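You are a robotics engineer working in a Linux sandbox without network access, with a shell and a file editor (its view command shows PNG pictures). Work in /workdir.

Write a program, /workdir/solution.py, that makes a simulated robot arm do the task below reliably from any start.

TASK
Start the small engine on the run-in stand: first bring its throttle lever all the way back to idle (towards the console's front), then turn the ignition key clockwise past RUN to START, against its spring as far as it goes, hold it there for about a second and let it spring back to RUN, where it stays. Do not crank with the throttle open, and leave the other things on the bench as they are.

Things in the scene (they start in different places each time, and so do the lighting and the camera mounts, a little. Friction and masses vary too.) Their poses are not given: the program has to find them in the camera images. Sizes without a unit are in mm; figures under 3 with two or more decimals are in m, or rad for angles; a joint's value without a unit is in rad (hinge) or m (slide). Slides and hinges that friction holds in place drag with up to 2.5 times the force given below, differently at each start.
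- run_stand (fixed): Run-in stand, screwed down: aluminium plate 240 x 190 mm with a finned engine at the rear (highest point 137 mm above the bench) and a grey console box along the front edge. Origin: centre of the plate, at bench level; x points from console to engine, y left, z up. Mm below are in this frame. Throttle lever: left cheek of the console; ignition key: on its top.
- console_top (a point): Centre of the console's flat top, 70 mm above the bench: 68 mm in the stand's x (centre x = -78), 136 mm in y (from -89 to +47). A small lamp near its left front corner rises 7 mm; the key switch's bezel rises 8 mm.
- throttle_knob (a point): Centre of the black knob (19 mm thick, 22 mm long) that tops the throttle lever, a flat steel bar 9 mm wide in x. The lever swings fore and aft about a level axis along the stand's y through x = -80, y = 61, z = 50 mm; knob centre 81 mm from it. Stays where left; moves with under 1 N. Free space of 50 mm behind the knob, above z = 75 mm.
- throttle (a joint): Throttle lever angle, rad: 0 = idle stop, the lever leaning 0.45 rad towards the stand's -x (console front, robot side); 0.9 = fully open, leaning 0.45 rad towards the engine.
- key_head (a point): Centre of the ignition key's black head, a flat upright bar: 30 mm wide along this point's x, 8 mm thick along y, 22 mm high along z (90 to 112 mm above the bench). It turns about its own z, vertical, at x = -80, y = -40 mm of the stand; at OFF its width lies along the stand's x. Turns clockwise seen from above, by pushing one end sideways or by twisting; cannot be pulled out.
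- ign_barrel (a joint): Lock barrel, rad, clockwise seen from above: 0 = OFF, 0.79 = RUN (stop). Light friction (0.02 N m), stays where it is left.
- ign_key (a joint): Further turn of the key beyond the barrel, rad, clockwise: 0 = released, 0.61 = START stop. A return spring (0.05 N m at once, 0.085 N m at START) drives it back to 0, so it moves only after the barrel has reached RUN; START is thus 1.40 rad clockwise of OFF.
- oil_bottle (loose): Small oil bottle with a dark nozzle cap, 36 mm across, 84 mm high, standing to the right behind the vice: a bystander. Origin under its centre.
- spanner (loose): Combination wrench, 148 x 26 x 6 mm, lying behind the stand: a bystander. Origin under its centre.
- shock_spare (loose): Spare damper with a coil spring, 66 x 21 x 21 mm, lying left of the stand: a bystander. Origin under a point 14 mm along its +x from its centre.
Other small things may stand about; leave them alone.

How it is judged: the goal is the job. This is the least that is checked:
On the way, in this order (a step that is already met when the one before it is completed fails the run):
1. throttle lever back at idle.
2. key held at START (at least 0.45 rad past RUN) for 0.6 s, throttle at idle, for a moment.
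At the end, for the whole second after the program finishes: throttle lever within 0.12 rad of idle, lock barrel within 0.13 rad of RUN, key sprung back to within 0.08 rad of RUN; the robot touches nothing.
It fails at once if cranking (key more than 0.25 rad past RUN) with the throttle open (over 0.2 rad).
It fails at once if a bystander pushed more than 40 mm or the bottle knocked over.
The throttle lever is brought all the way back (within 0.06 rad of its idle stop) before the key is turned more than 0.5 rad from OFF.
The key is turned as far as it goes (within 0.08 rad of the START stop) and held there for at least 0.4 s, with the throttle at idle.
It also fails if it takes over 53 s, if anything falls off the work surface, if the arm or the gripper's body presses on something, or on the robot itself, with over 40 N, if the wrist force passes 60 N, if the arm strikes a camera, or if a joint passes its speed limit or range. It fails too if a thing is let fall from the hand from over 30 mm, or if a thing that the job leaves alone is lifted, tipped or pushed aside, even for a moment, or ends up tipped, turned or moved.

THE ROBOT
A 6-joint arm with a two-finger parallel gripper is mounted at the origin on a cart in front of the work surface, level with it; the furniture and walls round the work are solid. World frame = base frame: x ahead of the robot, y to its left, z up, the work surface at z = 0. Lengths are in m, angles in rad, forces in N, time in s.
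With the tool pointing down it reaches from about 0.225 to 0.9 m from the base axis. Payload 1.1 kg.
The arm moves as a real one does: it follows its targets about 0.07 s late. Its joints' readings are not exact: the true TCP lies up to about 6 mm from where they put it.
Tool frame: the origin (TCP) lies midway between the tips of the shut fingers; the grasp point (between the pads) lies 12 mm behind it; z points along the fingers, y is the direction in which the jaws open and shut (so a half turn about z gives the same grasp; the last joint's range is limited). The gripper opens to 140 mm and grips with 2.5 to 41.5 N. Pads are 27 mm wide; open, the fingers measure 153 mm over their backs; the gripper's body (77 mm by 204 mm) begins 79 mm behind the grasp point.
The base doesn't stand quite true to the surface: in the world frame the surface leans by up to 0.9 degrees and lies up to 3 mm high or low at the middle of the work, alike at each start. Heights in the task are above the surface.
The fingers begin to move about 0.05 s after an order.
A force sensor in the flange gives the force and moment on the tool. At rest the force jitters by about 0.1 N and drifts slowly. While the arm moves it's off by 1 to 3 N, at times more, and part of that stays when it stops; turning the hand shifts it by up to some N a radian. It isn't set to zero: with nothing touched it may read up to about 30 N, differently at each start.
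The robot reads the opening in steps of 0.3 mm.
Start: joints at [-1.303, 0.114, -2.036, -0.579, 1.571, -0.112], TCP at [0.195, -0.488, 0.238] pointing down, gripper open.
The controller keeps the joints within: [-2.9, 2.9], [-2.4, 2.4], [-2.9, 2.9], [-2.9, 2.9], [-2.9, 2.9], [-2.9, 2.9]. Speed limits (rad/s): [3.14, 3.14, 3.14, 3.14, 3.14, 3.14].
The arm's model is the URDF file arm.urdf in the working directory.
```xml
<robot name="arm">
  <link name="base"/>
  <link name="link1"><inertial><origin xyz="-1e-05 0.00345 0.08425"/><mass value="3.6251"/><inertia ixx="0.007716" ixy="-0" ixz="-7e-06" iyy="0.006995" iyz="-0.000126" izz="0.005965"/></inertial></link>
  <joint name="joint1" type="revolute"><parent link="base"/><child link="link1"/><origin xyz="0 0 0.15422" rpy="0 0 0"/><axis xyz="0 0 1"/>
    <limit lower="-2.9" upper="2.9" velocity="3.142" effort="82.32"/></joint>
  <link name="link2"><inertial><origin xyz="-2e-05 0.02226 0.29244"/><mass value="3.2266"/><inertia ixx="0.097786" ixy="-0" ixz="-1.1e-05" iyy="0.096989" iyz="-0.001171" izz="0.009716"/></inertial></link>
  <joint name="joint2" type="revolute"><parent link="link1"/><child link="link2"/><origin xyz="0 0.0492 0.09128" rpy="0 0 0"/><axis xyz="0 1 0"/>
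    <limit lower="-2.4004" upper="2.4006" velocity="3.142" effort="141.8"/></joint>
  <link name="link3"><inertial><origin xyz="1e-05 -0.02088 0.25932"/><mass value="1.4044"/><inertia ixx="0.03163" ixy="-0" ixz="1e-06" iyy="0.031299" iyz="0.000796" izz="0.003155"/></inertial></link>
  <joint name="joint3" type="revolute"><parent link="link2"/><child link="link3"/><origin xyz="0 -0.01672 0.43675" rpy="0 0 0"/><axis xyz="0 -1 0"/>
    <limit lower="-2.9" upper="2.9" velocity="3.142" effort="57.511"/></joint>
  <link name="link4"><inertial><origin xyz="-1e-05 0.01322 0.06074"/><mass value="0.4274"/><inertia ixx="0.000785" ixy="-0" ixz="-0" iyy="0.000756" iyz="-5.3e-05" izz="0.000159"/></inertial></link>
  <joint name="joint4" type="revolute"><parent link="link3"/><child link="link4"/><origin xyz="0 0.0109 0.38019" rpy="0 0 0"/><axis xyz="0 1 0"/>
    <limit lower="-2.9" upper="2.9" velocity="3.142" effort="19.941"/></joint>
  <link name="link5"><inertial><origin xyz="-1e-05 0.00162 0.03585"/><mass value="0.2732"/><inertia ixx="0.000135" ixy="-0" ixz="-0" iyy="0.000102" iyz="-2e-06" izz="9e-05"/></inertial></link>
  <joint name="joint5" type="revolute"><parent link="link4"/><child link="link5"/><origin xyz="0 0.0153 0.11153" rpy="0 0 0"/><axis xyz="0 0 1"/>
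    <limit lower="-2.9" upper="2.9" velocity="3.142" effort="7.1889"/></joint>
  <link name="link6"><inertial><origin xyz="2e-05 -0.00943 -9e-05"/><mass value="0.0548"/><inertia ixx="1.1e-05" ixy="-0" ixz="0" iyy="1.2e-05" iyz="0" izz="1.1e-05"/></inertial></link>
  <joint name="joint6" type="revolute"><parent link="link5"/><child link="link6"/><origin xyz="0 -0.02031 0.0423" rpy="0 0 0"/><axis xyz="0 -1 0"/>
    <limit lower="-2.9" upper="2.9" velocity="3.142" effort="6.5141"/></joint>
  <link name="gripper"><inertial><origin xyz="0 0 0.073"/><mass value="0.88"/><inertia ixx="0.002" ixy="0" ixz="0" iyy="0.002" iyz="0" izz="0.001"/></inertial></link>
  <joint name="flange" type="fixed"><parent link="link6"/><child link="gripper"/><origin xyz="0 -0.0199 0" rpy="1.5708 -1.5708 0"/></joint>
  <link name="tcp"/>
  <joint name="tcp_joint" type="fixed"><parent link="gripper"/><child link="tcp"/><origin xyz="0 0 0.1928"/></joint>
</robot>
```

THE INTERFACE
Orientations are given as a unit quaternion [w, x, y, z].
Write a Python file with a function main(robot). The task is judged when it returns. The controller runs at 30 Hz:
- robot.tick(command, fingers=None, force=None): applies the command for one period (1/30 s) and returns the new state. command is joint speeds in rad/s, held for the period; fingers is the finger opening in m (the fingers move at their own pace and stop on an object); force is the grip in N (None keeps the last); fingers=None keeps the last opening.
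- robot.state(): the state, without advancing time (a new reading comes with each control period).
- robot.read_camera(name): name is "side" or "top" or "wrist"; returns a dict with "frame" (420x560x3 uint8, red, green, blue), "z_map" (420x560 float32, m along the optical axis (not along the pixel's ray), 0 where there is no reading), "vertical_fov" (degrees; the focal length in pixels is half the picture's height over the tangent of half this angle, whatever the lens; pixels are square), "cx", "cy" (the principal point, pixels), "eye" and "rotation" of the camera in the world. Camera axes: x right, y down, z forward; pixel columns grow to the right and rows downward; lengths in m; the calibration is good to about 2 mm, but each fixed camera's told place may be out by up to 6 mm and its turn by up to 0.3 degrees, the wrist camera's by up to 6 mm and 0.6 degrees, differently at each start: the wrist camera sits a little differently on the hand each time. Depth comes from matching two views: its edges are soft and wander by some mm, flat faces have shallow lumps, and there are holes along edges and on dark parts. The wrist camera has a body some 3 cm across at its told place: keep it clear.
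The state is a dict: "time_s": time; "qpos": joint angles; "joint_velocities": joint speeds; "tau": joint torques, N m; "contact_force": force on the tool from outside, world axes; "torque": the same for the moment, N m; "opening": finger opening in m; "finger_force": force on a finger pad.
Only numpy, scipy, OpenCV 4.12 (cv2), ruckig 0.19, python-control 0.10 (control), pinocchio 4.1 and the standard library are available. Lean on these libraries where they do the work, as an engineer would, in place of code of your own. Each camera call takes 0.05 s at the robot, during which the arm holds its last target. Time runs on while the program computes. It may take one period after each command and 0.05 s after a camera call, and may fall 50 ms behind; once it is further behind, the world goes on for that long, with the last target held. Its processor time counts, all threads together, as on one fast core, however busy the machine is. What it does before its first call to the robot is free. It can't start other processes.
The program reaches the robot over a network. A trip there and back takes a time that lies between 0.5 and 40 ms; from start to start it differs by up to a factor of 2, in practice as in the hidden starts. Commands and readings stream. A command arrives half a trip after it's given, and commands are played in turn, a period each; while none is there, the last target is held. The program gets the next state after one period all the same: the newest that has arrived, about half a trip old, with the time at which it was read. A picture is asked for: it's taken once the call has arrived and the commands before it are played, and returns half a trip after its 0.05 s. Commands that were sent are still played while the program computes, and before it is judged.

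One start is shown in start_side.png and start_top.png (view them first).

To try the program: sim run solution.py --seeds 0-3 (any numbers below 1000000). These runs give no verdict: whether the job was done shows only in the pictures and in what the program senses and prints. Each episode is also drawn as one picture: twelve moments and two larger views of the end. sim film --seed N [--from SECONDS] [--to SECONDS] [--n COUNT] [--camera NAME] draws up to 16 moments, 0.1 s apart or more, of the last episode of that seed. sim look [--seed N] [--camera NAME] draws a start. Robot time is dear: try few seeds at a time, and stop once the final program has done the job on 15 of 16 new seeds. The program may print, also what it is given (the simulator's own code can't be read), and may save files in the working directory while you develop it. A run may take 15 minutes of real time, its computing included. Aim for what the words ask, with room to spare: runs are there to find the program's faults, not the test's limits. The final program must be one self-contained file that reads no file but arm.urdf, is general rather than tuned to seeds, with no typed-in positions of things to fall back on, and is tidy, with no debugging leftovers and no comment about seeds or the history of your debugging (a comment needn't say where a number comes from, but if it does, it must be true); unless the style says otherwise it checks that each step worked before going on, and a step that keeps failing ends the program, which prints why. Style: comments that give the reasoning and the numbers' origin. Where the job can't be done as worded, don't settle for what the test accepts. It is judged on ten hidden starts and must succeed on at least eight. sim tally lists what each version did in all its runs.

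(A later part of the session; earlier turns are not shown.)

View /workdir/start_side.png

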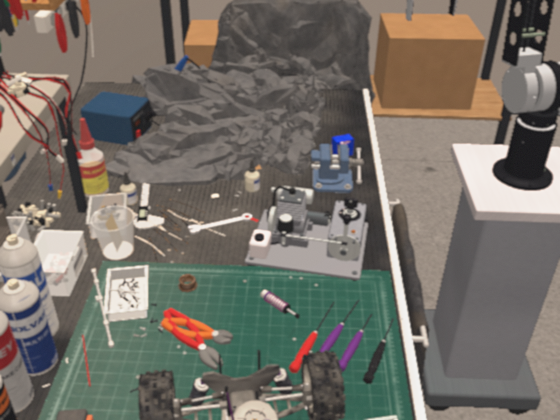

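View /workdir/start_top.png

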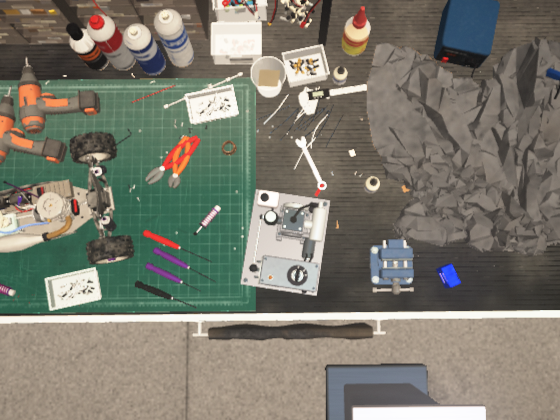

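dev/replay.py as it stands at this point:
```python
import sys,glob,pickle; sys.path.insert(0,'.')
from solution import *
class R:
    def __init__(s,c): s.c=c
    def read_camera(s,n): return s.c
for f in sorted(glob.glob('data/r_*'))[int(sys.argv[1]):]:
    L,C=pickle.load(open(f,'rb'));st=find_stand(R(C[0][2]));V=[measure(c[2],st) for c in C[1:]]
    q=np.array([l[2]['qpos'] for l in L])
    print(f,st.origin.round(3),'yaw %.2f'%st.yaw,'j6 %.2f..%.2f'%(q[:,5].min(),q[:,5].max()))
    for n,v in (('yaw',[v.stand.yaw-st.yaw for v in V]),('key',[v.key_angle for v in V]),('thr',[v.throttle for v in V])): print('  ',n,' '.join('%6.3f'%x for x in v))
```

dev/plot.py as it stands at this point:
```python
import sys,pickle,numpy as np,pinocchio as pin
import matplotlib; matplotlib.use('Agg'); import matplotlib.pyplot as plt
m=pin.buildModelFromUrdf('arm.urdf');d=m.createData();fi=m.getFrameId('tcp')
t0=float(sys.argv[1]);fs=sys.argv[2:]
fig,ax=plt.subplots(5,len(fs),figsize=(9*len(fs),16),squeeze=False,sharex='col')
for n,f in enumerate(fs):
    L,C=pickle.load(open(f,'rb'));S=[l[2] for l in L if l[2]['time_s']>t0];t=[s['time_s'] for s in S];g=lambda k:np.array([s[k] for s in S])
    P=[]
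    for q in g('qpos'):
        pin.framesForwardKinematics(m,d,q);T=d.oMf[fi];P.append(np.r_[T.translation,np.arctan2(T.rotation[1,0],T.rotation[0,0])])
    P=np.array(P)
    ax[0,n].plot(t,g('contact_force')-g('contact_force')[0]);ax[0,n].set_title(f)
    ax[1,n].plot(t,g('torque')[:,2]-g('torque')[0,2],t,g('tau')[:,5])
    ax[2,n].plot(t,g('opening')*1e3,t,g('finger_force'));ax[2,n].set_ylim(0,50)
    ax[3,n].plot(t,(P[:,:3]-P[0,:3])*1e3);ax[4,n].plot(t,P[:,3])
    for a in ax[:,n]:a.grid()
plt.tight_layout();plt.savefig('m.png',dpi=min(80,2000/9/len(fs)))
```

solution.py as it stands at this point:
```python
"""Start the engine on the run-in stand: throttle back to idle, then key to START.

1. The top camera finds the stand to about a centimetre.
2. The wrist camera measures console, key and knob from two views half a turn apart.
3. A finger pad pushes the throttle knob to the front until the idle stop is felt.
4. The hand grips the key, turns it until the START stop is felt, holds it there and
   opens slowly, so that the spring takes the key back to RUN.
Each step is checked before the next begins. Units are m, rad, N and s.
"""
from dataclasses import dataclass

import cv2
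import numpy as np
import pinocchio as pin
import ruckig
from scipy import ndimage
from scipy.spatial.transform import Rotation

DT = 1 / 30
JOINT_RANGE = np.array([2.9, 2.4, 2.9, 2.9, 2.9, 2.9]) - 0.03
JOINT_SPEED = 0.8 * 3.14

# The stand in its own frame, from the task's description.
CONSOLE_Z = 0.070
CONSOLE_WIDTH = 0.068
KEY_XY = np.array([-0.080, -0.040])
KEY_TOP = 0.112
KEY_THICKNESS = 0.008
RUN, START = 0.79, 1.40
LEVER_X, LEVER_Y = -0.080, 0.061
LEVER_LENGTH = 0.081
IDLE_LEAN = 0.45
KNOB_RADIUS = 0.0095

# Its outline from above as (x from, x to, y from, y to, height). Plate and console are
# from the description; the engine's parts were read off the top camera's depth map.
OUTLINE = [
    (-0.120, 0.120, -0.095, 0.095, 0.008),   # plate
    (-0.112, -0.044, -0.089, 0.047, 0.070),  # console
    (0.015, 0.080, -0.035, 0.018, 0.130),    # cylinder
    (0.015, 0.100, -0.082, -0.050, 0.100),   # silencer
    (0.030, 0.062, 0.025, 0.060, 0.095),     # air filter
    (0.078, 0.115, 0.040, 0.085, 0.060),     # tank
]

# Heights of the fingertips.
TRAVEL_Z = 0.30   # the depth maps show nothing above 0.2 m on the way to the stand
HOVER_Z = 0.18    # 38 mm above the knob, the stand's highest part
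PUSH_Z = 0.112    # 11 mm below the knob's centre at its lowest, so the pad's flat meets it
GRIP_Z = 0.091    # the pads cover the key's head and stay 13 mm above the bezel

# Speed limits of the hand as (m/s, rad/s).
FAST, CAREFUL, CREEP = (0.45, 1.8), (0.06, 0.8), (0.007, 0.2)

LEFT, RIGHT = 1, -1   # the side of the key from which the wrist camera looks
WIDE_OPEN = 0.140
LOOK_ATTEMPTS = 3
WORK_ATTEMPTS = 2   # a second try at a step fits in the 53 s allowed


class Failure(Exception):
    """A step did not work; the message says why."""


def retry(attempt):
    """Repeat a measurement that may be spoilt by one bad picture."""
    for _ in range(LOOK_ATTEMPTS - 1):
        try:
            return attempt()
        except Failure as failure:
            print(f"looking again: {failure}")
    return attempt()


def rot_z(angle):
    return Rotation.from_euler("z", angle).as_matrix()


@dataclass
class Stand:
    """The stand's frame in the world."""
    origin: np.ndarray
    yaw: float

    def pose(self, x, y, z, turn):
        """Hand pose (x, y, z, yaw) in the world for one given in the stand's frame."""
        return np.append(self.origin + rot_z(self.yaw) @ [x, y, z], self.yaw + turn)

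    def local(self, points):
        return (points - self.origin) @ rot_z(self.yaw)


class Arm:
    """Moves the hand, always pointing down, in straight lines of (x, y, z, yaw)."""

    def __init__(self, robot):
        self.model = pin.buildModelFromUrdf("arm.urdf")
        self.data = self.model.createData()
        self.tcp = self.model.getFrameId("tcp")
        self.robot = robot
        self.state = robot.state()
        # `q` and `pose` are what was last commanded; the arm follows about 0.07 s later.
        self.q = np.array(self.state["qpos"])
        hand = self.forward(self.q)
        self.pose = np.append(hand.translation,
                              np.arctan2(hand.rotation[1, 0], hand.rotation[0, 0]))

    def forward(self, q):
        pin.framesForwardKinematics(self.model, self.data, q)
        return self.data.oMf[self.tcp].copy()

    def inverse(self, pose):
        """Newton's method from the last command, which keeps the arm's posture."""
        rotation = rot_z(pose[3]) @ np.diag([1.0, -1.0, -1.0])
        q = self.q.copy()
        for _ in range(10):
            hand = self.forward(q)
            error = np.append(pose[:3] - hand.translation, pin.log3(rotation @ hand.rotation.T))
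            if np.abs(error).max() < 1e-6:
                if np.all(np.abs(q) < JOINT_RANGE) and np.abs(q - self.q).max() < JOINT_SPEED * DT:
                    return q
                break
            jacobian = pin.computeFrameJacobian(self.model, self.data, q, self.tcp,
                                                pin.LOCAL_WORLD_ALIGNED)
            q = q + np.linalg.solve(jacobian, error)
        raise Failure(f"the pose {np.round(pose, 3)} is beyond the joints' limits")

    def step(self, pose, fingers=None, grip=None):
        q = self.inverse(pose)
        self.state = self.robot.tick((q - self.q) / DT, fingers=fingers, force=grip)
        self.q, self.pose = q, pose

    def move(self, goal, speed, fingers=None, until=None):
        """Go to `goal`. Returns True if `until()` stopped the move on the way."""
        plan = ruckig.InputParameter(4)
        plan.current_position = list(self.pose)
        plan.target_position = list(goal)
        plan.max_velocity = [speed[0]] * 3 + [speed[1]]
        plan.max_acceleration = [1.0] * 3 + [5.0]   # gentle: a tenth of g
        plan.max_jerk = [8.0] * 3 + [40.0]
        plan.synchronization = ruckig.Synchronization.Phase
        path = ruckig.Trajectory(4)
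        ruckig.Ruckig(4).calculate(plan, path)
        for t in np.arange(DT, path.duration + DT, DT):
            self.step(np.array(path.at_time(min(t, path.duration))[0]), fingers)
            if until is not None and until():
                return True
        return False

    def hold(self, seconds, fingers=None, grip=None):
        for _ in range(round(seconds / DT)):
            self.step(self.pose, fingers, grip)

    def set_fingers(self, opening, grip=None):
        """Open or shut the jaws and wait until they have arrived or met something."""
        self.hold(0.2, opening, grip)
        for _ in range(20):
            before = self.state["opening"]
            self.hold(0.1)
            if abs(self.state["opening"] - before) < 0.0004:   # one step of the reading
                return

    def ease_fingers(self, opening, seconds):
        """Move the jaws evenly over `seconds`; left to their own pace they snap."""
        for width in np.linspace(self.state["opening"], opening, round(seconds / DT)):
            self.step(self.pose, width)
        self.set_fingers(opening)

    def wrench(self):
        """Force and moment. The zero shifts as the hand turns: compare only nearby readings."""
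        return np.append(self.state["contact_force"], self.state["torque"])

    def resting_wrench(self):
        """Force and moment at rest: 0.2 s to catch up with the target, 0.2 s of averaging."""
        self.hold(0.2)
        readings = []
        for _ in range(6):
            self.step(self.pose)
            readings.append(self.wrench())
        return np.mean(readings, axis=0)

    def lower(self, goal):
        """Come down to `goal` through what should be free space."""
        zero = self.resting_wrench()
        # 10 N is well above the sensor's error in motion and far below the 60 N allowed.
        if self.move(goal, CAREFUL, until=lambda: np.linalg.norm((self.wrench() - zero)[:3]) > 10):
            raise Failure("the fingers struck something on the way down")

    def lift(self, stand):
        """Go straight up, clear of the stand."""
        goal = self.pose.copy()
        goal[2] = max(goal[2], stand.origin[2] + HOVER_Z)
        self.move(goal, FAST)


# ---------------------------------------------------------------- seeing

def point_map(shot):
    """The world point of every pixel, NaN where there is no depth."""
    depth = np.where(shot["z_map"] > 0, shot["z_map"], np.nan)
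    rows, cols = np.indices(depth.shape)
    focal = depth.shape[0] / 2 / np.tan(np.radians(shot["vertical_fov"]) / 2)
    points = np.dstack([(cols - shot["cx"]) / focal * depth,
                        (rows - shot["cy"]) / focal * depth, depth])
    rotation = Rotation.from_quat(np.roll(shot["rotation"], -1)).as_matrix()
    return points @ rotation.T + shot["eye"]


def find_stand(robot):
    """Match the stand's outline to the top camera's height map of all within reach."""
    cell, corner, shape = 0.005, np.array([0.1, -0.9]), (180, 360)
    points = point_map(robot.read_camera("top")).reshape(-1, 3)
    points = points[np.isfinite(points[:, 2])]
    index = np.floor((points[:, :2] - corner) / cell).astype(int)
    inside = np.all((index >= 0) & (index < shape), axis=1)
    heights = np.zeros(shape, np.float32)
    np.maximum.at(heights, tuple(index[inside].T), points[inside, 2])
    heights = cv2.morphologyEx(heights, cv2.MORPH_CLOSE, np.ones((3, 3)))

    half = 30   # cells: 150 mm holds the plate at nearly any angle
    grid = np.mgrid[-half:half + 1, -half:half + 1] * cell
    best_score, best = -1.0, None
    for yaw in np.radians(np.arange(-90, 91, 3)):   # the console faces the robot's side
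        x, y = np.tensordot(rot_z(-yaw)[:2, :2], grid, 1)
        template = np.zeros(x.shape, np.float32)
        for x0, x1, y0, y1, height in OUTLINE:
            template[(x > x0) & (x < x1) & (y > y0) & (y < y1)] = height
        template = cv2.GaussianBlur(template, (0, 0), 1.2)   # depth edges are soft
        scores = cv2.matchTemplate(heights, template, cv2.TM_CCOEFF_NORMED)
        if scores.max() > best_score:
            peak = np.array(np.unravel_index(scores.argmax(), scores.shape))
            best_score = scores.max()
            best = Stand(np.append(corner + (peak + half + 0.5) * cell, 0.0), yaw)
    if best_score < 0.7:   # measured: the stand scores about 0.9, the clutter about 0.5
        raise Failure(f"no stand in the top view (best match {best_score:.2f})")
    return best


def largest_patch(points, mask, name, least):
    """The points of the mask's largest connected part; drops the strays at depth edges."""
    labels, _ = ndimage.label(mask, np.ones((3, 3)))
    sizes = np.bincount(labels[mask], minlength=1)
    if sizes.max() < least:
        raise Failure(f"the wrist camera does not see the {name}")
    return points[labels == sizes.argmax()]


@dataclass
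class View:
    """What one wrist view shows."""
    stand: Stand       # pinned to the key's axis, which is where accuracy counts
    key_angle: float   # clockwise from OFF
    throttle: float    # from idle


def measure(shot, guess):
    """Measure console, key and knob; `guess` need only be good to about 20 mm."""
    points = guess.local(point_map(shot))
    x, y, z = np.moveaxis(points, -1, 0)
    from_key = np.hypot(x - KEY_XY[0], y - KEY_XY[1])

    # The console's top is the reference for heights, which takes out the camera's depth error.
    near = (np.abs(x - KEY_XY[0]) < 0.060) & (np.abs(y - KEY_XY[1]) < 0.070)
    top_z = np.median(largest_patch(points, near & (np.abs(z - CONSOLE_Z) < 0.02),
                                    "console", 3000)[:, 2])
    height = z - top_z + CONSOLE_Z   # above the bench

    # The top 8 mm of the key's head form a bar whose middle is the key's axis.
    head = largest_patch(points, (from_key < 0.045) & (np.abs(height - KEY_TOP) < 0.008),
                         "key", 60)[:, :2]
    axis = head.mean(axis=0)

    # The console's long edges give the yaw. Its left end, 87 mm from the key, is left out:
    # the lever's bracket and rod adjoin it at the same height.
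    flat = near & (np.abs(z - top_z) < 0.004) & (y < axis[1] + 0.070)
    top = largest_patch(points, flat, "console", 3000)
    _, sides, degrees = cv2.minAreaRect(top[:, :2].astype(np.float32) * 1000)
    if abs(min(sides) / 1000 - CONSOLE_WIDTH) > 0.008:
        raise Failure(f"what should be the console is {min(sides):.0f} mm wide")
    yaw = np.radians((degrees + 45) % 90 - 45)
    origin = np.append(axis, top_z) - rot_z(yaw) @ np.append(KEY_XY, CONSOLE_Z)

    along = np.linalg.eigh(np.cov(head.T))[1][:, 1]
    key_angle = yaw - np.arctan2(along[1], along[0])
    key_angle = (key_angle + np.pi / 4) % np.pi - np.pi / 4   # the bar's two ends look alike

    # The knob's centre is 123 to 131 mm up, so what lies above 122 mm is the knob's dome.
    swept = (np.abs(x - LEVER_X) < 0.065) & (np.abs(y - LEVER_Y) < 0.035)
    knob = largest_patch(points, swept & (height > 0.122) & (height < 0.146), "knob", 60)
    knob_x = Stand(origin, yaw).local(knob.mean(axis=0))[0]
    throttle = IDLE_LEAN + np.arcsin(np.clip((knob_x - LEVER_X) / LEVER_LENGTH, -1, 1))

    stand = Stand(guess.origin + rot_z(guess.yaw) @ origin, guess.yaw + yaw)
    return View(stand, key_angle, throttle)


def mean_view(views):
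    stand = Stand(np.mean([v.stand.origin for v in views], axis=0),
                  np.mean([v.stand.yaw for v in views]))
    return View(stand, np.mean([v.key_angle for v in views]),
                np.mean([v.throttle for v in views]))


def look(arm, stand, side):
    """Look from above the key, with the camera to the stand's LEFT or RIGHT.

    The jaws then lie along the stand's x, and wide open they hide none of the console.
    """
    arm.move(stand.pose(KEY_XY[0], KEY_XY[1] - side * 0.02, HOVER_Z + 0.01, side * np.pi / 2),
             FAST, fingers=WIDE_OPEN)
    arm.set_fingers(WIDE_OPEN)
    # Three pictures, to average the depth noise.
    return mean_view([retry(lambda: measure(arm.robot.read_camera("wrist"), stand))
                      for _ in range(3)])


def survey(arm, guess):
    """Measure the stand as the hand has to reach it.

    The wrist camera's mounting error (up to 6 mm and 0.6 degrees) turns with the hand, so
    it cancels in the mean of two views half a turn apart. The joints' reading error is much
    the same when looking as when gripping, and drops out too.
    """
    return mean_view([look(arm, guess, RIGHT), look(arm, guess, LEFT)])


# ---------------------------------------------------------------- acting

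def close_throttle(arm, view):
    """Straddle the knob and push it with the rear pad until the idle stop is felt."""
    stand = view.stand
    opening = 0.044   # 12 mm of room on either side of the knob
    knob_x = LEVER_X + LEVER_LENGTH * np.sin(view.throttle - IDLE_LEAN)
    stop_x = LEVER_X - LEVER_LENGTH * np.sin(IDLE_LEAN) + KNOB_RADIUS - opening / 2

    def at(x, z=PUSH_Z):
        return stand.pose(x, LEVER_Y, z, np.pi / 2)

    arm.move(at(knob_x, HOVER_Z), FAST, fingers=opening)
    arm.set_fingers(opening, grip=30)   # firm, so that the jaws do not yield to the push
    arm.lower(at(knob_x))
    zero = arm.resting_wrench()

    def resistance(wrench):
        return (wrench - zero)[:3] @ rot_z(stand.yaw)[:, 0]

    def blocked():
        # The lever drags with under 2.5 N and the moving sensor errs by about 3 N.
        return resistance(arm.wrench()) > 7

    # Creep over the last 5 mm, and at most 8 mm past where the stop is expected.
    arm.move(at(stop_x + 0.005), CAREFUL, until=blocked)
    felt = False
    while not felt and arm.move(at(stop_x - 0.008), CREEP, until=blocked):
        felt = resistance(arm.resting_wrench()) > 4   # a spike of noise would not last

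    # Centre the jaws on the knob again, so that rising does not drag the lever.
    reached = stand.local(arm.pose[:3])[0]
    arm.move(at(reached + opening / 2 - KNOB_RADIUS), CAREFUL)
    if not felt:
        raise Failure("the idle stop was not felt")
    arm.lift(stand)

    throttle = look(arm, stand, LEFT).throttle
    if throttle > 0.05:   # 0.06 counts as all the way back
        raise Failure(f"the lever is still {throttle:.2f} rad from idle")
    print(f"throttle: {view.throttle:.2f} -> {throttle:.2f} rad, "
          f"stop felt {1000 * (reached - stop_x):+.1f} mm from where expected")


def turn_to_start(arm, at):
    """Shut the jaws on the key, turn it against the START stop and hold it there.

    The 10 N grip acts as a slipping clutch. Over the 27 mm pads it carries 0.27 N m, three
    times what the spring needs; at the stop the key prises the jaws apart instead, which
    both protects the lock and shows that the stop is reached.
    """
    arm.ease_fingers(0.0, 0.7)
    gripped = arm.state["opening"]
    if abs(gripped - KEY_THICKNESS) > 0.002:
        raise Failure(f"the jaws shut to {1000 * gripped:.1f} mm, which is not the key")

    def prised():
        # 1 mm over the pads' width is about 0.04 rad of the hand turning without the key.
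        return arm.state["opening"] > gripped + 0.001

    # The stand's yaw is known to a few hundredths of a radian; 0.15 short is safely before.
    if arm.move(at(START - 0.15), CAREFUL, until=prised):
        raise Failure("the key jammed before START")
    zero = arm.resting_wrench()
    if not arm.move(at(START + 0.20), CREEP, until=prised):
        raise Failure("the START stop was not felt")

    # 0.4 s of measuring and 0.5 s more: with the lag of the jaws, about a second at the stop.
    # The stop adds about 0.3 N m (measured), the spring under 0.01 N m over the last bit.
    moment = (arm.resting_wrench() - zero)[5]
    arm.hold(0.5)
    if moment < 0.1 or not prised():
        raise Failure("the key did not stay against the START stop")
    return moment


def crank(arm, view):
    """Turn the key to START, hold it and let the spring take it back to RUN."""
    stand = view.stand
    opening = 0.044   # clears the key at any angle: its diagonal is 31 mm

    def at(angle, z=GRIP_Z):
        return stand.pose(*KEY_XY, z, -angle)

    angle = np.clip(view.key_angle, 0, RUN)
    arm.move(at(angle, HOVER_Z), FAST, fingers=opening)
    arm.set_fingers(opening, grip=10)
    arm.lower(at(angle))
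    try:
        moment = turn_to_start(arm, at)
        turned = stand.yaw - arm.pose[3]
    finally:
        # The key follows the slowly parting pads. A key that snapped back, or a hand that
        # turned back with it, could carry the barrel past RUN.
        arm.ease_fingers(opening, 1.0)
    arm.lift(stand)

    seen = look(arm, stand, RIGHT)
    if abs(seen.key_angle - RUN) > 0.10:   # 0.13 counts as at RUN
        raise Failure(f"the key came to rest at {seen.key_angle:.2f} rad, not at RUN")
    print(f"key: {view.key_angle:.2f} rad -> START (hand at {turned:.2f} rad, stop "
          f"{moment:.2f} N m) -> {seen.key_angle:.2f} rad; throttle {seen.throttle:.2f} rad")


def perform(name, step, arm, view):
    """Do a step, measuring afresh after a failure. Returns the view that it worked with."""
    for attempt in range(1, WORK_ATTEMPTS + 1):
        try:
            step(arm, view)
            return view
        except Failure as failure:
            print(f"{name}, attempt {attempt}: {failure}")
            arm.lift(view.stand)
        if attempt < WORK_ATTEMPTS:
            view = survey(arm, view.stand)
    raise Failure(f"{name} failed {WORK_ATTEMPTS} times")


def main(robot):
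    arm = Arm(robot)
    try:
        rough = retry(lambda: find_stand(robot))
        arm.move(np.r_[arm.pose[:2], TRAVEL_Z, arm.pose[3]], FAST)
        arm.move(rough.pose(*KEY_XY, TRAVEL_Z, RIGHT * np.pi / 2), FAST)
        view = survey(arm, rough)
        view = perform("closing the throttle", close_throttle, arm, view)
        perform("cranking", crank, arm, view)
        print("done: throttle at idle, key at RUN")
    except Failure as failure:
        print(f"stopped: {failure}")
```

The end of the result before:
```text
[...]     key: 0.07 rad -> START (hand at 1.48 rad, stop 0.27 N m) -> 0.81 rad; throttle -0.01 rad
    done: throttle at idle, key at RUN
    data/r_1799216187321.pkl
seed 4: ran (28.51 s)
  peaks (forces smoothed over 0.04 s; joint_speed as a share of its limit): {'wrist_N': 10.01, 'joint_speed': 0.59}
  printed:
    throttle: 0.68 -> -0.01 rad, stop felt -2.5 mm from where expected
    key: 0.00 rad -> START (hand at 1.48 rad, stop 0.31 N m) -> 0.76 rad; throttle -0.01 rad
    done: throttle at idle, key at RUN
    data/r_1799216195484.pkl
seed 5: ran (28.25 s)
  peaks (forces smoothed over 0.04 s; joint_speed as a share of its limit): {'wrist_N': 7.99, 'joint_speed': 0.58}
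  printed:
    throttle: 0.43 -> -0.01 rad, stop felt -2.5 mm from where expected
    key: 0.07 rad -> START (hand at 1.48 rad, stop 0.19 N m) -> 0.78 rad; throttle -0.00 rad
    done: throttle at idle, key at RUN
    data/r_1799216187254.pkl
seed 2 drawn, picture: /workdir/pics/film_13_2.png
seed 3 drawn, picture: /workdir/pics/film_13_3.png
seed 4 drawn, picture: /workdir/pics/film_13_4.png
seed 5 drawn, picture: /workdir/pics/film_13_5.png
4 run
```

```bash
cd /workdir; python3 dev/replay.py 2; python3 dev/plot.py 17 data/r_1799216187254.pkl data/r_1799216187321.pkl; sim film --seed 5 --from 18.5 --to 26.5 --n 16 --camera wrist
```

View /workdir/m.png

```text
data/r_1799216176061.pkl [0.562 0.308 0.   ] yaw -0.26 j6 -0.94..2.30
   yaw  0.056  0.045  0.037  0.035  0.039  0.038  0.037  0.030  0.040  0.040  0.024  0.026
   key  0.025  0.050  0.004  0.006  0.012  0.018  0.045  0.022  0.066  0.791  0.761  0.759
   thr  0.528  0.518  0.504  0.481  0.494  0.488 -0.015 -0.026 -0.006 -0.008 -0.039 -0.032
data/r_1799216187254.pkl [0.568 0.283 0.   ] yaw -0.26 j6 -0.94..2.27
   yaw -0.009 -0.007 -0.008 -0.012  0.000 -0.016 -0.011 -0.013 -0.012 -0.007 -0.004 -0.009
   key  0.026  0.084  0.072  0.079  0.089  0.082  0.057  0.056  0.070  0.772  0.785  0.774
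   thr  0.433  0.435  0.429  0.423  0.448  0.431 -0.007 -0.014 -0.014 -0.002  0.005 -0.009
data/r_1799216187321.pkl [0.578 0.273 0.   ] yaw 0.05 j6 -1.37..1.88
   yaw  0.035  0.039  0.036  0.036  0.034  0.044  0.048  0.045  0.046  0.038  0.035  0.040
   key  0.039  0.105  0.051  0.039  0.060  0.100  0.105  0.086  0.095  0.814  0.794  0.813
   thr  0.715  0.731  0.726  0.726  0.739  0.746  0.003  0.011  0.010 -0.015 -0.012 -0.004
data/r_1799216195484.pkl [0.562 0.308 0.   ] yaw 0.21 j6 -1.51..1.76
   yaw  0.054  0.052  0.051  0.038  0.049  0.047  0.050  0.047  0.046  0.046  0.048  0.045
   key  0.020  0.021  0.029 -0.022 -0.003 -0.026  0.019 -0.004  0.057  0.791  0.744  0.748
   thr  0.684  0.683  0.673  0.671  0.689  0.684 -0.011 -0.012 -0.013 -0.014 -0.010 -0.015
picture: /workdir/pics/part_0_5.png
```

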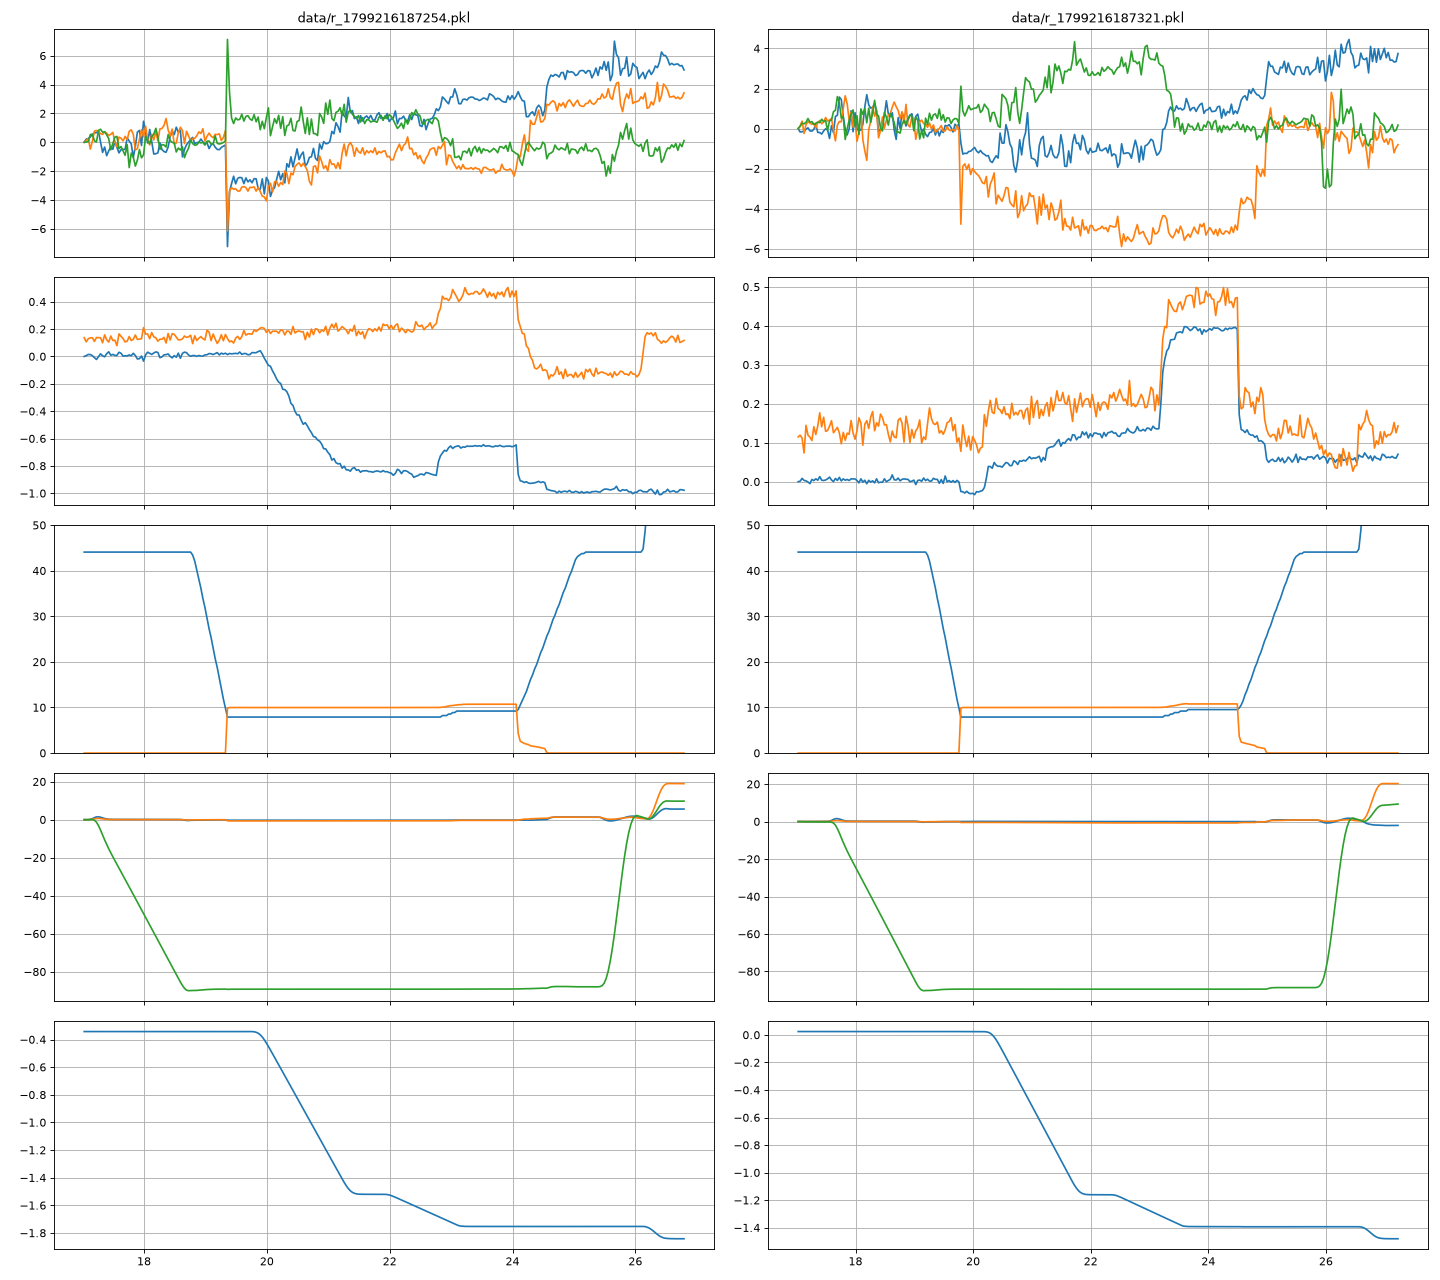

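View /workdir/pics/part_0_5.png

```bash
cd /workdir; python3 - <<'E'
s=open('solution.py').read()
def rep(a,b):
    global s
    assert s.count(a)==1,a
    s=s.replace(a,b)
a=s.index('    def wrench(self):');b=s.index('    def lift(self')
s=s[:a]+'''    def force(self):
        """The zero is arbitrary and shifts as the hand turns: compare only at the same yaw."""
        return np.array(self.state["contact_force"])

    def at_rest(self, quantity):
        """A reading of the state: 0.2 s to catch up with the target, 0.2 s of averaging."""
        self.hold(0.2)
        readings = []
        for _ in range(6):
            self.step(self.pose)
            readings.append(self.state[quantity])
        return np.mean(readings, axis=0)

    def lower(self, goal):
        """Come down to `goal` through what should be free space."""
        zero = self.at_rest("contact_force")
        # 10 N is well above the sensor's error in motion and far below the 60 N allowed.
        if self.move(goal, CAREFUL, until=lambda: np.linalg.norm(self.force() - zero) > 10):
            raise Failure("the fingers struck something on the way down")

'''+s[b:]
rep('''    zero = arm.resting_wrench()

    def resistance(wrench):
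        return (wrench - zero)[:3] @''','''    zero = arm.at_rest("contact_force")

    def resistance(force):
        return (force - zero) @''')
rep('resistance(arm.wrench())','resistance(arm.force())')
rep('resistance(arm.resting_wrench()) > 4   # a spike of noise would not last','resistance(arm.at_rest("contact_force")) > 4   # noise would not last')
rep('''    zero = arm.resting_wrench()
    if not''','''    before_stop = arm.at_rest("tau")[5]
    if not''')
a=s.index('    # 0.4 s of measuring');b=s.index('    if moment < 0.1')
s=s[:a]+'''    # The stop adds about 0.27 N m to the last joint's torque (measured). The flange's moment
    # is of no use here: its zero can shift by more than that as the hand turns.
    # Prising (0.3 s), this reading (0.4 s) and the wait make about a second at the stop.
    moment = arm.at_rest("tau")[5] - before_stop
    arm.hold(0.3)
'''+s[b:]
rep('arm.ease_fingers(0.0, 0.7)','arm.ease_fingers(0.0, 1.2)')
rep('''    # Three pictures, to average the depth noise.''','''    # One picture gives the key's angle to about 0.04 rad (measured); five halve that.''')
rep('for _ in range(3)])','for _ in range(5)])')
rep('from dataclasses import dataclass','from dataclasses import dataclass, replace')
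rep('''    if throttle > 0.05:   # 0.06 counts as all the way back
''','''    if throttle > IDLE_TOLERANCE:
''')
rep('''mm from where expected")
''','''mm from where expected")
    return replace(view, throttle=throttle)
''')
rep('''KNOB_RADIUS = 0.0095
''','''KNOB_RADIUS = 0.0095

# What the camera must confirm; a little tighter than the task's 0.06 and 0.13 rad.
IDLE_TOLERANCE = 0.05
RUN_TOLERANCE = 0.10
''')
rep('''    stand = view.stand
    opening = 0.044   # clears''','''    if view.throttle > IDLE_TOLERANCE:
        raise Failure("the throttle is open, so the key is left alone")
    stand = view.stand
    opening = 0.044   # clears''')
rep('''> 0.10:   # 0.13 counts as at RUN''','> RUN_TOLERANCE:')
rep('''throttle {seen.throttle:.2f} rad")
''','''throttle {seen.throttle:.2f} rad")
    return replace(seen, stand=stand)
''')
rep('''Returns the view that it worked with.''','''Returns the state of things after it.''')
rep('''            step(arm, view)
            return view
''','''            return step(arm, view)
''')
rep('''        perform("cranking", crank, arm, view)
''','''        view = perform("cranking", crank, arm, view)
        if view.throttle > 2 * IDLE_TOLERANCE:   # the task allows 0.12 rad at the end
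            raise Failure(f"the throttle has moved to {view.throttle:.2f} rad")
''')
rep("WORK_ATTEMPTS = 2   # a second try at a step fits in the 53 s allowed","WORK_ATTEMPTS = 2   # the 53 s allowed leave room for one repeat of a step")
open('solution.py','w').write(s)
E
python3 -m pyflakes solution.py; cat solution.py
```

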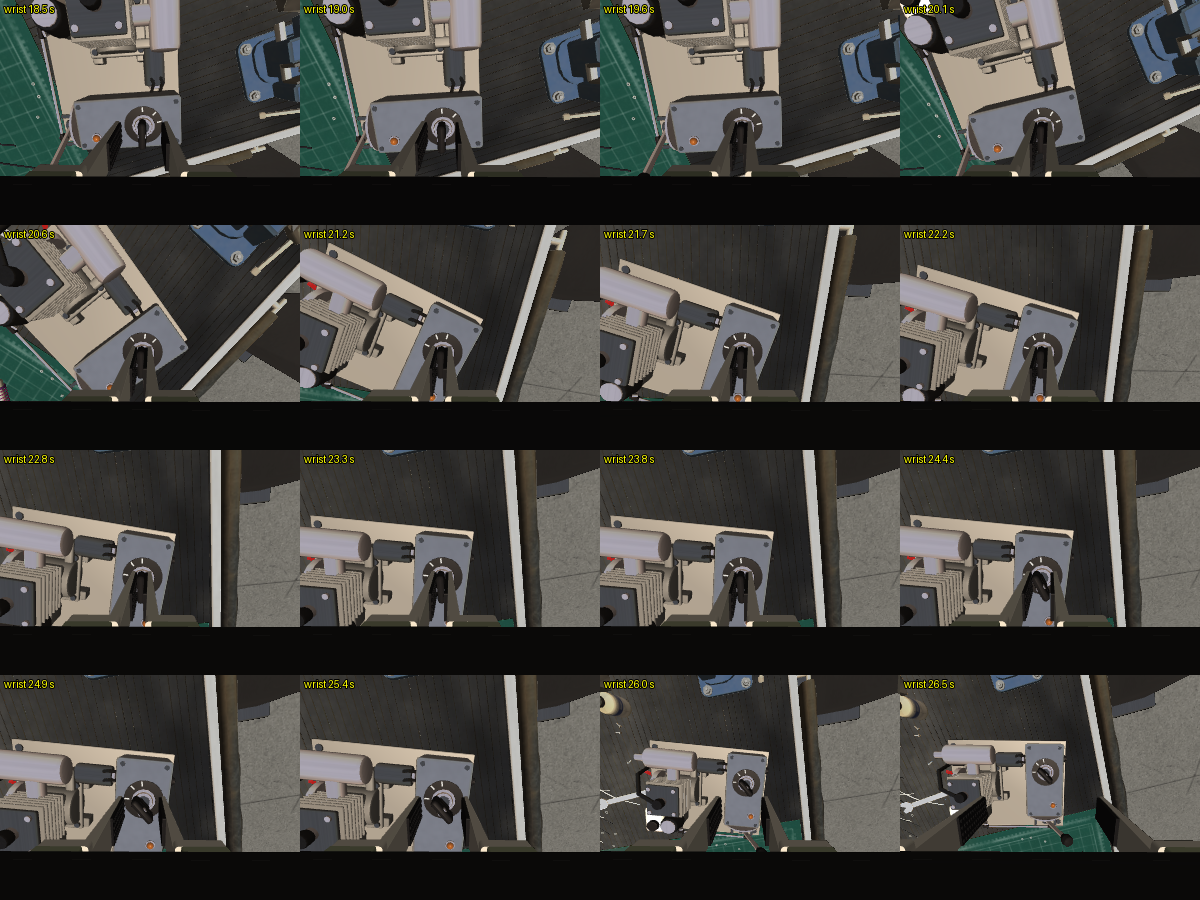

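```text
"""Start the engine on the run-in stand: throttle back to idle, then key to START.

1. The top camera finds the stand to about a centimetre.
2. The wrist camera measures console, key and knob from two views half a turn apart.
3. A finger pad pushes the throttle knob to the front until the idle stop is felt.
4. The hand grips the key, turns it until the START stop is felt, holds it there and
   opens slowly, so that the spring takes the key back to RUN.
Each step is checked before the next begins. Units are m, rad, N and s.
"""
from dataclasses import dataclass, replace

import cv2
import numpy as np
import pinocchio as pin
import ruckig
from scipy import ndimage
from scipy.spatial.transform import Rotation

DT = 1 / 30
JOINT_RANGE = np.array([2.9, 2.4, 2.9, 2.9, 2.9, 2.9]) - 0.03
JOINT_SPEED = 0.8 * 3.14

# The stand in its own frame, from the task's description.
CONSOLE_Z = 0.070
CONSOLE_WIDTH = 0.068
KEY_XY = np.array([-0.080, -0.040])
KEY_TOP = 0.112
KEY_THICKNESS = 0.008
RUN, START = 0.79, 1.40
LEVER_X, LEVER_Y = -0.080, 0.061
LEVER_LENGTH = 0.081
IDLE_LEAN = 0.45
KNOB_RADIUS = 0.0095

# What the camera must confirm; a little tighter than the task's 0.06 and 0.13 rad.
IDLE_TOLERANCE = 0.05
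RUN_TOLERANCE = 0.10

# Its outline from above as (x from, x to, y from, y to, height). Plate and console are
# from the description; the engine's parts were read off the top camera's depth map.
OUTLINE = [
    (-0.120, 0.120, -0.095, 0.095, 0.008),   # plate
    (-0.112, -0.044, -0.089, 0.047, 0.070),  # console
    (0.015, 0.080, -0.035, 0.018, 0.130),    # cylinder
    (0.015, 0.100, -0.082, -0.050, 0.100),   # silencer
    (0.030, 0.062, 0.025, 0.060, 0.095),     # air filter
    (0.078, 0.115, 0.040, 0.085, 0.060),     # tank
]

# Heights of the fingertips.
TRAVEL_Z = 0.30   # the depth maps show nothing above 0.2 m on the way to the stand
HOVER_Z = 0.18    # 38 mm above the knob, the stand's highest part
PUSH_Z = 0.112    # 11 mm below the knob's centre at its lowest, so the pad's flat meets it
GRIP_Z = 0.091    # the pads cover the key's head and stay 13 mm above the bezel

# Speed limits of the hand as (m/s, rad/s).
FAST, CAREFUL, CREEP = (0.45, 1.8), (0.06, 0.8), (0.007, 0.2)

LEFT, RIGHT = 1, -1   # the side of the key from which the wrist camera looks
WIDE_OPEN = 0.140
LOOK_ATTEMPTS = 3
WORK_ATTEMPTS = 2   # the 53 s allowed leave room for one repeat of a step


class Failure(Exception):
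    """A step did not work; the message says why."""


def retry(attempt):
    """Repeat a measurement that may be spoilt by one bad picture."""
    for _ in range(LOOK_ATTEMPTS - 1):
        try:
            return attempt()
        except Failure as failure:
            print(f"looking again: {failure}")
    return attempt()


def rot_z(angle):
    return Rotation.from_euler("z", angle).as_matrix()


@dataclass
class Stand:
    """The stand's frame in the world."""
    origin: np.ndarray
    yaw: float

    def pose(self, x, y, z, turn):
        """Hand pose (x, y, z, yaw) in the world for one given in the stand's frame."""
        return np.append(self.origin + rot_z(self.yaw) @ [x, y, z], self.yaw + turn)

    def local(self, points):
        return (points - self.origin) @ rot_z(self.yaw)


class Arm:
    """Moves the hand, always pointing down, in straight lines of (x, y, z, yaw)."""

    def __init__(self, robot):
        self.model = pin.buildModelFromUrdf("arm.urdf")
        self.data = self.model.createData()
        self.tcp = self.model.getFrameId("tcp")
        self.robot = robot
        self.state = robot.state()
        # `q` and `pose` are what was last commanded; the arm follows about 0.07 s later.
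        self.q = np.array(self.state["qpos"])
        hand = self.forward(self.q)
        self.pose = np.append(hand.translation,
                              np.arctan2(hand.rotation[1, 0], hand.rotation[0, 0]))

    def forward(self, q):
        pin.framesForwardKinematics(self.model, self.data, q)
        return self.data.oMf[self.tcp].copy()

    def inverse(self, pose):
        """Newton's method from the last command, which keeps the arm's posture."""
        rotation = rot_z(pose[3]) @ np.diag([1.0, -1.0, -1.0])
        q = self.q.copy()
        for _ in range(10):
            hand = self.forward(q)
            error = np.append(pose[:3] - hand.translation, pin.log3(rotation @ hand.rotation.T))
            if np.abs(error).max() < 1e-6:
                if np.all(np.abs(q) < JOINT_RANGE) and np.abs(q - self.q).max() < JOINT_SPEED * DT:
                    return q
                break
            jacobian = pin.computeFrameJacobian(self.model, self.data, q, self.tcp,
                                                pin.LOCAL_WORLD_ALIGNED)
            q = q + np.linalg.solve(jacobian, error)
        raise Failure(f"the pose {np.round(pose, 3)} is beyond the joints' limits")

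    def step(self, pose, fingers=None, grip=None):
        q = self.inverse(pose)
        self.state = self.robot.tick((q - self.q) / DT, fingers=fingers, force=grip)
        self.q, self.pose = q, pose

    def move(self, goal, speed, fingers=None, until=None):
        """Go to `goal`. Returns True if `until()` stopped the move on the way."""
        plan = ruckig.InputParameter(4)
        plan.current_position = list(self.pose)
        plan.target_position = list(goal)
        plan.max_velocity = [speed[0]] * 3 + [speed[1]]
        plan.max_acceleration = [1.0] * 3 + [5.0]   # gentle: a tenth of g
        plan.max_jerk = [8.0] * 3 + [40.0]
        plan.synchronization = ruckig.Synchronization.Phase
        path = ruckig.Trajectory(4)
        ruckig.Ruckig(4).calculate(plan, path)
        for t in np.arange(DT, path.duration + DT, DT):
            self.step(np.array(path.at_time(min(t, path.duration))[0]), fingers)
            if until is not None and until():
                return True
        return False

    def hold(self, seconds, fingers=None, grip=None):
        for _ in range(round(seconds / DT)):
            self.step(self.pose, fingers, grip)

    def set_fingers(self, opening, grip=None):
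        """Open or shut the jaws and wait until they have arrived or met something."""
        self.hold(0.2, opening, grip)
        for _ in range(20):
            before = self.state["opening"]
            self.hold(0.1)
            if abs(self.state["opening"] - before) < 0.0004:   # one step of the reading
                return

    def ease_fingers(self, opening, seconds):
        """Move the jaws evenly over `seconds`; left to their own pace they snap."""
        for width in np.linspace(self.state["opening"], opening, round(seconds / DT)):
            self.step(self.pose, width)
        self.set_fingers(opening)

    def force(self):
        """The zero is arbitrary and shifts as the hand turns: compare only at the same yaw."""
        return np.array(self.state["contact_force"])

    def at_rest(self, quantity):
        """A reading of the state: 0.2 s to catch up with the target, 0.2 s of averaging."""
        self.hold(0.2)
        readings = []
        for _ in range(6):
            self.step(self.pose)
            readings.append(self.state[quantity])
        return np.mean(readings, axis=0)

    def lower(self, goal):
        """Come down to `goal` through what should be free space."""
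        zero = self.at_rest("contact_force")
        # 10 N is well above the sensor's error in motion and far below the 60 N allowed.
        if self.move(goal, CAREFUL, until=lambda: np.linalg.norm(self.force() - zero) > 10):
            raise Failure("the fingers struck something on the way down")

    def lift(self, stand):
        """Go straight up, clear of the stand."""
        goal = self.pose.copy()
        goal[2] = max(goal[2], stand.origin[2] + HOVER_Z)
        self.move(goal, FAST)


# ---------------------------------------------------------------- seeing

def point_map(shot):
    """The world point of every pixel, NaN where there is no depth."""
    depth = np.where(shot["z_map"] > 0, shot["z_map"], np.nan)
    rows, cols = np.indices(depth.shape)
    focal = depth.shape[0] / 2 / np.tan(np.radians(shot["vertical_fov"]) / 2)
    points = np.dstack([(cols - shot["cx"]) / focal * depth,
                        (rows - shot["cy"]) / focal * depth, depth])
    rotation = Rotation.from_quat(np.roll(shot["rotation"], -1)).as_matrix()
    return points @ rotation.T + shot["eye"]


def find_stand(robot):
    """Match the stand's outline to the top camera's height map of all within reach."""
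    cell, corner, shape = 0.005, np.array([0.1, -0.9]), (180, 360)
    points = point_map(robot.read_camera("top")).reshape(-1, 3)
    points = points[np.isfinite(points[:, 2])]
    index = np.floor((points[:, :2] - corner) / cell).astype(int)
    inside = np.all((index >= 0) & (index < shape), axis=1)
    heights = np.zeros(shape, np.float32)
    np.maximum.at(heights, tuple(index[inside].T), points[inside, 2])
    heights = cv2.morphologyEx(heights, cv2.MORPH_CLOSE, np.ones((3, 3)))

    half = 30   # cells: 150 mm holds the plate at nearly any angle
    grid = np.mgrid[-half:half + 1, -half:half + 1] * cell
    best_score, best = -1.0, None
    for yaw in np.radians(np.arange(-90, 91, 3)):   # the console faces the robot's side
        x, y = np.tensordot(rot_z(-yaw)[:2, :2], grid, 1)
        template = np.zeros(x.shape, np.float32)
        for x0, x1, y0, y1, height in OUTLINE:
            template[(x > x0) & (x < x1) & (y > y0) & (y < y1)] = height
        template = cv2.GaussianBlur(template, (0, 0), 1.2)   # depth edges are soft
        scores = cv2.matchTemplate(heights, template, cv2.TM_CCOEFF_NORMED)
        if scores.max() > best_score:
            peak = np.array(np.unravel_index(scores.argmax(), scores.shape))
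            best_score = scores.max()
            best = Stand(np.append(corner + (peak + half + 0.5) * cell, 0.0), yaw)
    if best_score < 0.7:   # measured: the stand scores about 0.9, the clutter about 0.5
        raise Failure(f"no stand in the top view (best match {best_score:.2f})")
    return best


def largest_patch(points, mask, name, least):
    """The points of the mask's largest connected part; drops the strays at depth edges."""
    labels, _ = ndimage.label(mask, np.ones((3, 3)))
    sizes = np.bincount(labels[mask], minlength=1)
    if sizes.max() < least:
        raise Failure(f"the wrist camera does not see the {name}")
    return points[labels == sizes.argmax()]


@dataclass
class View:
    """What one wrist view shows."""
    stand: Stand       # pinned to the key's axis, which is where accuracy counts
    key_angle: float   # clockwise from OFF
    throttle: float    # from idle


def measure(shot, guess):
    """Measure console, key and knob; `guess` need only be good to about 20 mm."""
    points = guess.local(point_map(shot))
    x, y, z = np.moveaxis(points, -1, 0)
    from_key = np.hypot(x - KEY_XY[0], y - KEY_XY[1])

    # The console's top is the reference for heights, which takes out the camera's depth error.
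    near = (np.abs(x - KEY_XY[0]) < 0.060) & (np.abs(y - KEY_XY[1]) < 0.070)
    top_z = np.median(largest_patch(points, near & (np.abs(z - CONSOLE_Z) < 0.02),
                                    "console", 3000)[:, 2])
    height = z - top_z + CONSOLE_Z   # above the bench

    # The top 8 mm of the key's head form a bar whose middle is the key's axis.
    head = largest_patch(points, (from_key < 0.045) & (np.abs(height - KEY_TOP) < 0.008),
                         "key", 60)[:, :2]
    axis = head.mean(axis=0)

    # The console's long edges give the yaw. Its left end, 87 mm from the key, is left out:
    # the lever's bracket and rod adjoin it at the same height.
    flat = near & (np.abs(z - top_z) < 0.004) & (y < axis[1] + 0.070)
    top = largest_patch(points, flat, "console", 3000)
    _, sides, degrees = cv2.minAreaRect(top[:, :2].astype(np.float32) * 1000)
    if abs(min(sides) / 1000 - CONSOLE_WIDTH) > 0.008:
        raise Failure(f"what should be the console is {min(sides):.0f} mm wide")
    yaw = np.radians((degrees + 45) % 90 - 45)
    origin = np.append(axis, top_z) - rot_z(yaw) @ np.append(KEY_XY, CONSOLE_Z)

    along = np.linalg.eigh(np.cov(head.T))[1][:, 1]
    key_angle = yaw - np.arctan2(along[1], along[0])
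    key_angle = (key_angle + np.pi / 4) % np.pi - np.pi / 4   # the bar's two ends look alike

    # The knob's centre is 123 to 131 mm up, so what lies above 122 mm is the knob's dome.
    swept = (np.abs(x - LEVER_X) < 0.065) & (np.abs(y - LEVER_Y) < 0.035)
    knob = largest_patch(points, swept & (height > 0.122) & (height < 0.146), "knob", 60)
    knob_x = Stand(origin, yaw).local(knob.mean(axis=0))[0]
    throttle = IDLE_LEAN + np.arcsin(np.clip((knob_x - LEVER_X) / LEVER_LENGTH, -1, 1))

    stand = Stand(guess.origin + rot_z(guess.yaw) @ origin, guess.yaw + yaw)
    return View(stand, key_angle, throttle)


def mean_view(views):
    stand = Stand(np.mean([v.stand.origin for v in views], axis=0),
                  np.mean([v.stand.yaw for v in views]))
    return View(stand, np.mean([v.key_angle for v in views]),
                np.mean([v.throttle for v in views]))


def look(arm, stand, side):
    """Look from above the key, with the camera to the stand's LEFT or RIGHT.

    The jaws then lie along the stand's x, and wide open they hide none of the console.
    """
    arm.move(stand.pose(KEY_XY[0], KEY_XY[1] - side * 0.02, HOVER_Z + 0.01, side * np.pi / 2),
             FAST, fingers=WIDE_OPEN)
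    arm.set_fingers(WIDE_OPEN)
    # One picture gives the key's angle to about 0.04 rad (measured); five halve that.
    return mean_view([retry(lambda: measure(arm.robot.read_camera("wrist"), stand))
                      for _ in range(5)])


def survey(arm, guess):
    """Measure the stand as the hand has to reach it.

    The wrist camera's mounting error (up to 6 mm and 0.6 degrees) turns with the hand, so
    it cancels in the mean of two views half a turn apart. The joints' reading error is much
    the same when looking as when gripping, and drops out too.
    """
    return mean_view([look(arm, guess, RIGHT), look(arm, guess, LEFT)])


# ---------------------------------------------------------------- acting

def close_throttle(arm, view):
    """Straddle the knob and push it with the rear pad until the idle stop is felt."""
    stand = view.stand
    opening = 0.044   # 12 mm of room on either side of the knob
    knob_x = LEVER_X + LEVER_LENGTH * np.sin(view.throttle - IDLE_LEAN)
    stop_x = LEVER_X - LEVER_LENGTH * np.sin(IDLE_LEAN) + KNOB_RADIUS - opening / 2

    def at(x, z=PUSH_Z):
        return stand.pose(x, LEVER_Y, z, np.pi / 2)

    arm.move(at(knob_x, HOVER_Z), FAST, fingers=opening)
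    arm.set_fingers(opening, grip=30)   # firm, so that the jaws do not yield to the push
    arm.lower(at(knob_x))
    zero = arm.at_rest("contact_force")

    def resistance(force):
        return (force - zero) @ rot_z(stand.yaw)[:, 0]

    def blocked():
        # The lever drags with under 2.5 N and the moving sensor errs by about 3 N.
        return resistance(arm.force()) > 7

    # Creep over the last 5 mm, and at most 8 mm past where the stop is expected.
    arm.move(at(stop_x + 0.005), CAREFUL, until=blocked)
    felt = False
    while not felt and arm.move(at(stop_x - 0.008), CREEP, until=blocked):
        felt = resistance(arm.at_rest("contact_force")) > 4   # noise would not last

    # Centre the jaws on the knob again, so that rising does not drag the lever.
    reached = stand.local(arm.pose[:3])[0]
    arm.move(at(reached + opening / 2 - KNOB_RADIUS), CAREFUL)
    if not felt:
        raise Failure("the idle stop was not felt")
    arm.lift(stand)

    throttle = look(arm, stand, LEFT).throttle
    if throttle > IDLE_TOLERANCE:
        raise Failure(f"the lever is still {throttle:.2f} rad from idle")
    print(f"throttle: {view.throttle:.2f} -> {throttle:.2f} rad, "
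          f"stop felt {1000 * (reached - stop_x):+.1f} mm from where expected")
    return replace(view, throttle=throttle)


def turn_to_start(arm, at):
    """Shut the jaws on the key, turn it against the START stop and hold it there.

    The 10 N grip acts as a slipping clutch. Over the 27 mm pads it carries 0.27 N m, three
    times what the spring needs; at the stop the key prises the jaws apart instead, which
    both protects the lock and shows that the stop is reached.
    """
    arm.ease_fingers(0.0, 1.2)
    gripped = arm.state["opening"]
    if abs(gripped - KEY_THICKNESS) > 0.002:
        raise Failure(f"the jaws shut to {1000 * gripped:.1f} mm, which is not the key")

    def prised():
        # 1 mm over the pads' width is about 0.04 rad of the hand turning without the key.
        return arm.state["opening"] > gripped + 0.001

    # The stand's yaw is known to a few hundredths of a radian; 0.15 short is safely before.
    if arm.move(at(START - 0.15), CAREFUL, until=prised):
        raise Failure("the key jammed before START")
    before_stop = arm.at_rest("tau")[5]
    if not arm.move(at(START + 0.20), CREEP, until=prised):
        raise Failure("the START stop was not felt")

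    # The stop adds about 0.27 N m to the last joint's torque (measured). The flange's moment
    # is of no use here: its zero can shift by more than that as the hand turns.
    # Prising (0.3 s), this reading (0.4 s) and the wait make about a second at the stop.
    moment = arm.at_rest("tau")[5] - before_stop
    arm.hold(0.3)
    if moment < 0.1 or not prised():
        raise Failure("the key did not stay against the START stop")
    return moment


def crank(arm, view):
    """Turn the key to START, hold it and let the spring take it back to RUN."""
    if view.throttle > IDLE_TOLERANCE:
        raise Failure("the throttle is open, so the key is left alone")
    stand = view.stand
    opening = 0.044   # clears the key at any angle: its diagonal is 31 mm

    def at(angle, z=GRIP_Z):
        return stand.pose(*KEY_XY, z, -angle)

    angle = np.clip(view.key_angle, 0, RUN)
    arm.move(at(angle, HOVER_Z), FAST, fingers=opening)
    arm.set_fingers(opening, grip=10)
    arm.lower(at(angle))
    try:
        moment = turn_to_start(arm, at)
        turned = stand.yaw - arm.pose[3]
    finally:
        # The key follows the slowly parting pads. A key that snapped back, or a hand that
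        # turned back with it, could carry the barrel past RUN.
        arm.ease_fingers(opening, 1.0)
    arm.lift(stand)

    seen = look(arm, stand, RIGHT)
    if abs(seen.key_angle - RUN) > RUN_TOLERANCE:
        raise Failure(f"the key came to rest at {seen.key_angle:.2f} rad, not at RUN")
    print(f"key: {view.key_angle:.2f} rad -> START (hand at {turned:.2f} rad, stop "
          f"{moment:.2f} N m) -> {seen.key_angle:.2f} rad; throttle {seen.throttle:.2f} rad")
    return replace(seen, stand=stand)


def perform(name, step, arm, view):
    """Do a step, measuring afresh after a failure. Returns the state of things after it."""
    for attempt in range(1, WORK_ATTEMPTS + 1):
        try:
            return step(arm, view)
        except Failure as failure:
            print(f"{name}, attempt {attempt}: {failure}")
            arm.lift(view.stand)
        if attempt < WORK_ATTEMPTS:
            view = survey(arm, view.stand)
    raise Failure(f"{name} failed {WORK_ATTEMPTS} times")


def main(robot):
    arm = Arm(robot)
    try:
        rough = retry(lambda: find_stand(robot))
        arm.move(np.r_[arm.pose[:2], TRAVEL_Z, arm.pose[3]], FAST)
        arm.move(rough.pose(*KEY_XY, TRAVEL_Z, RIGHT * np.pi / 2), FAST)
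        view = survey(arm, rough)
        view = perform("closing the throttle", close_throttle, arm, view)
        view = perform("cranking", crank, arm, view)
        if view.throttle > 2 * IDLE_TOLERANCE:   # the task allows 0.12 rad at the end
            raise Failure(f"the throttle has moved to {view.throttle:.2f} rad")
        print("done: throttle at idle, key at RUN")
    except Failure as failure:
        print(f"stopped: {failure}")
```

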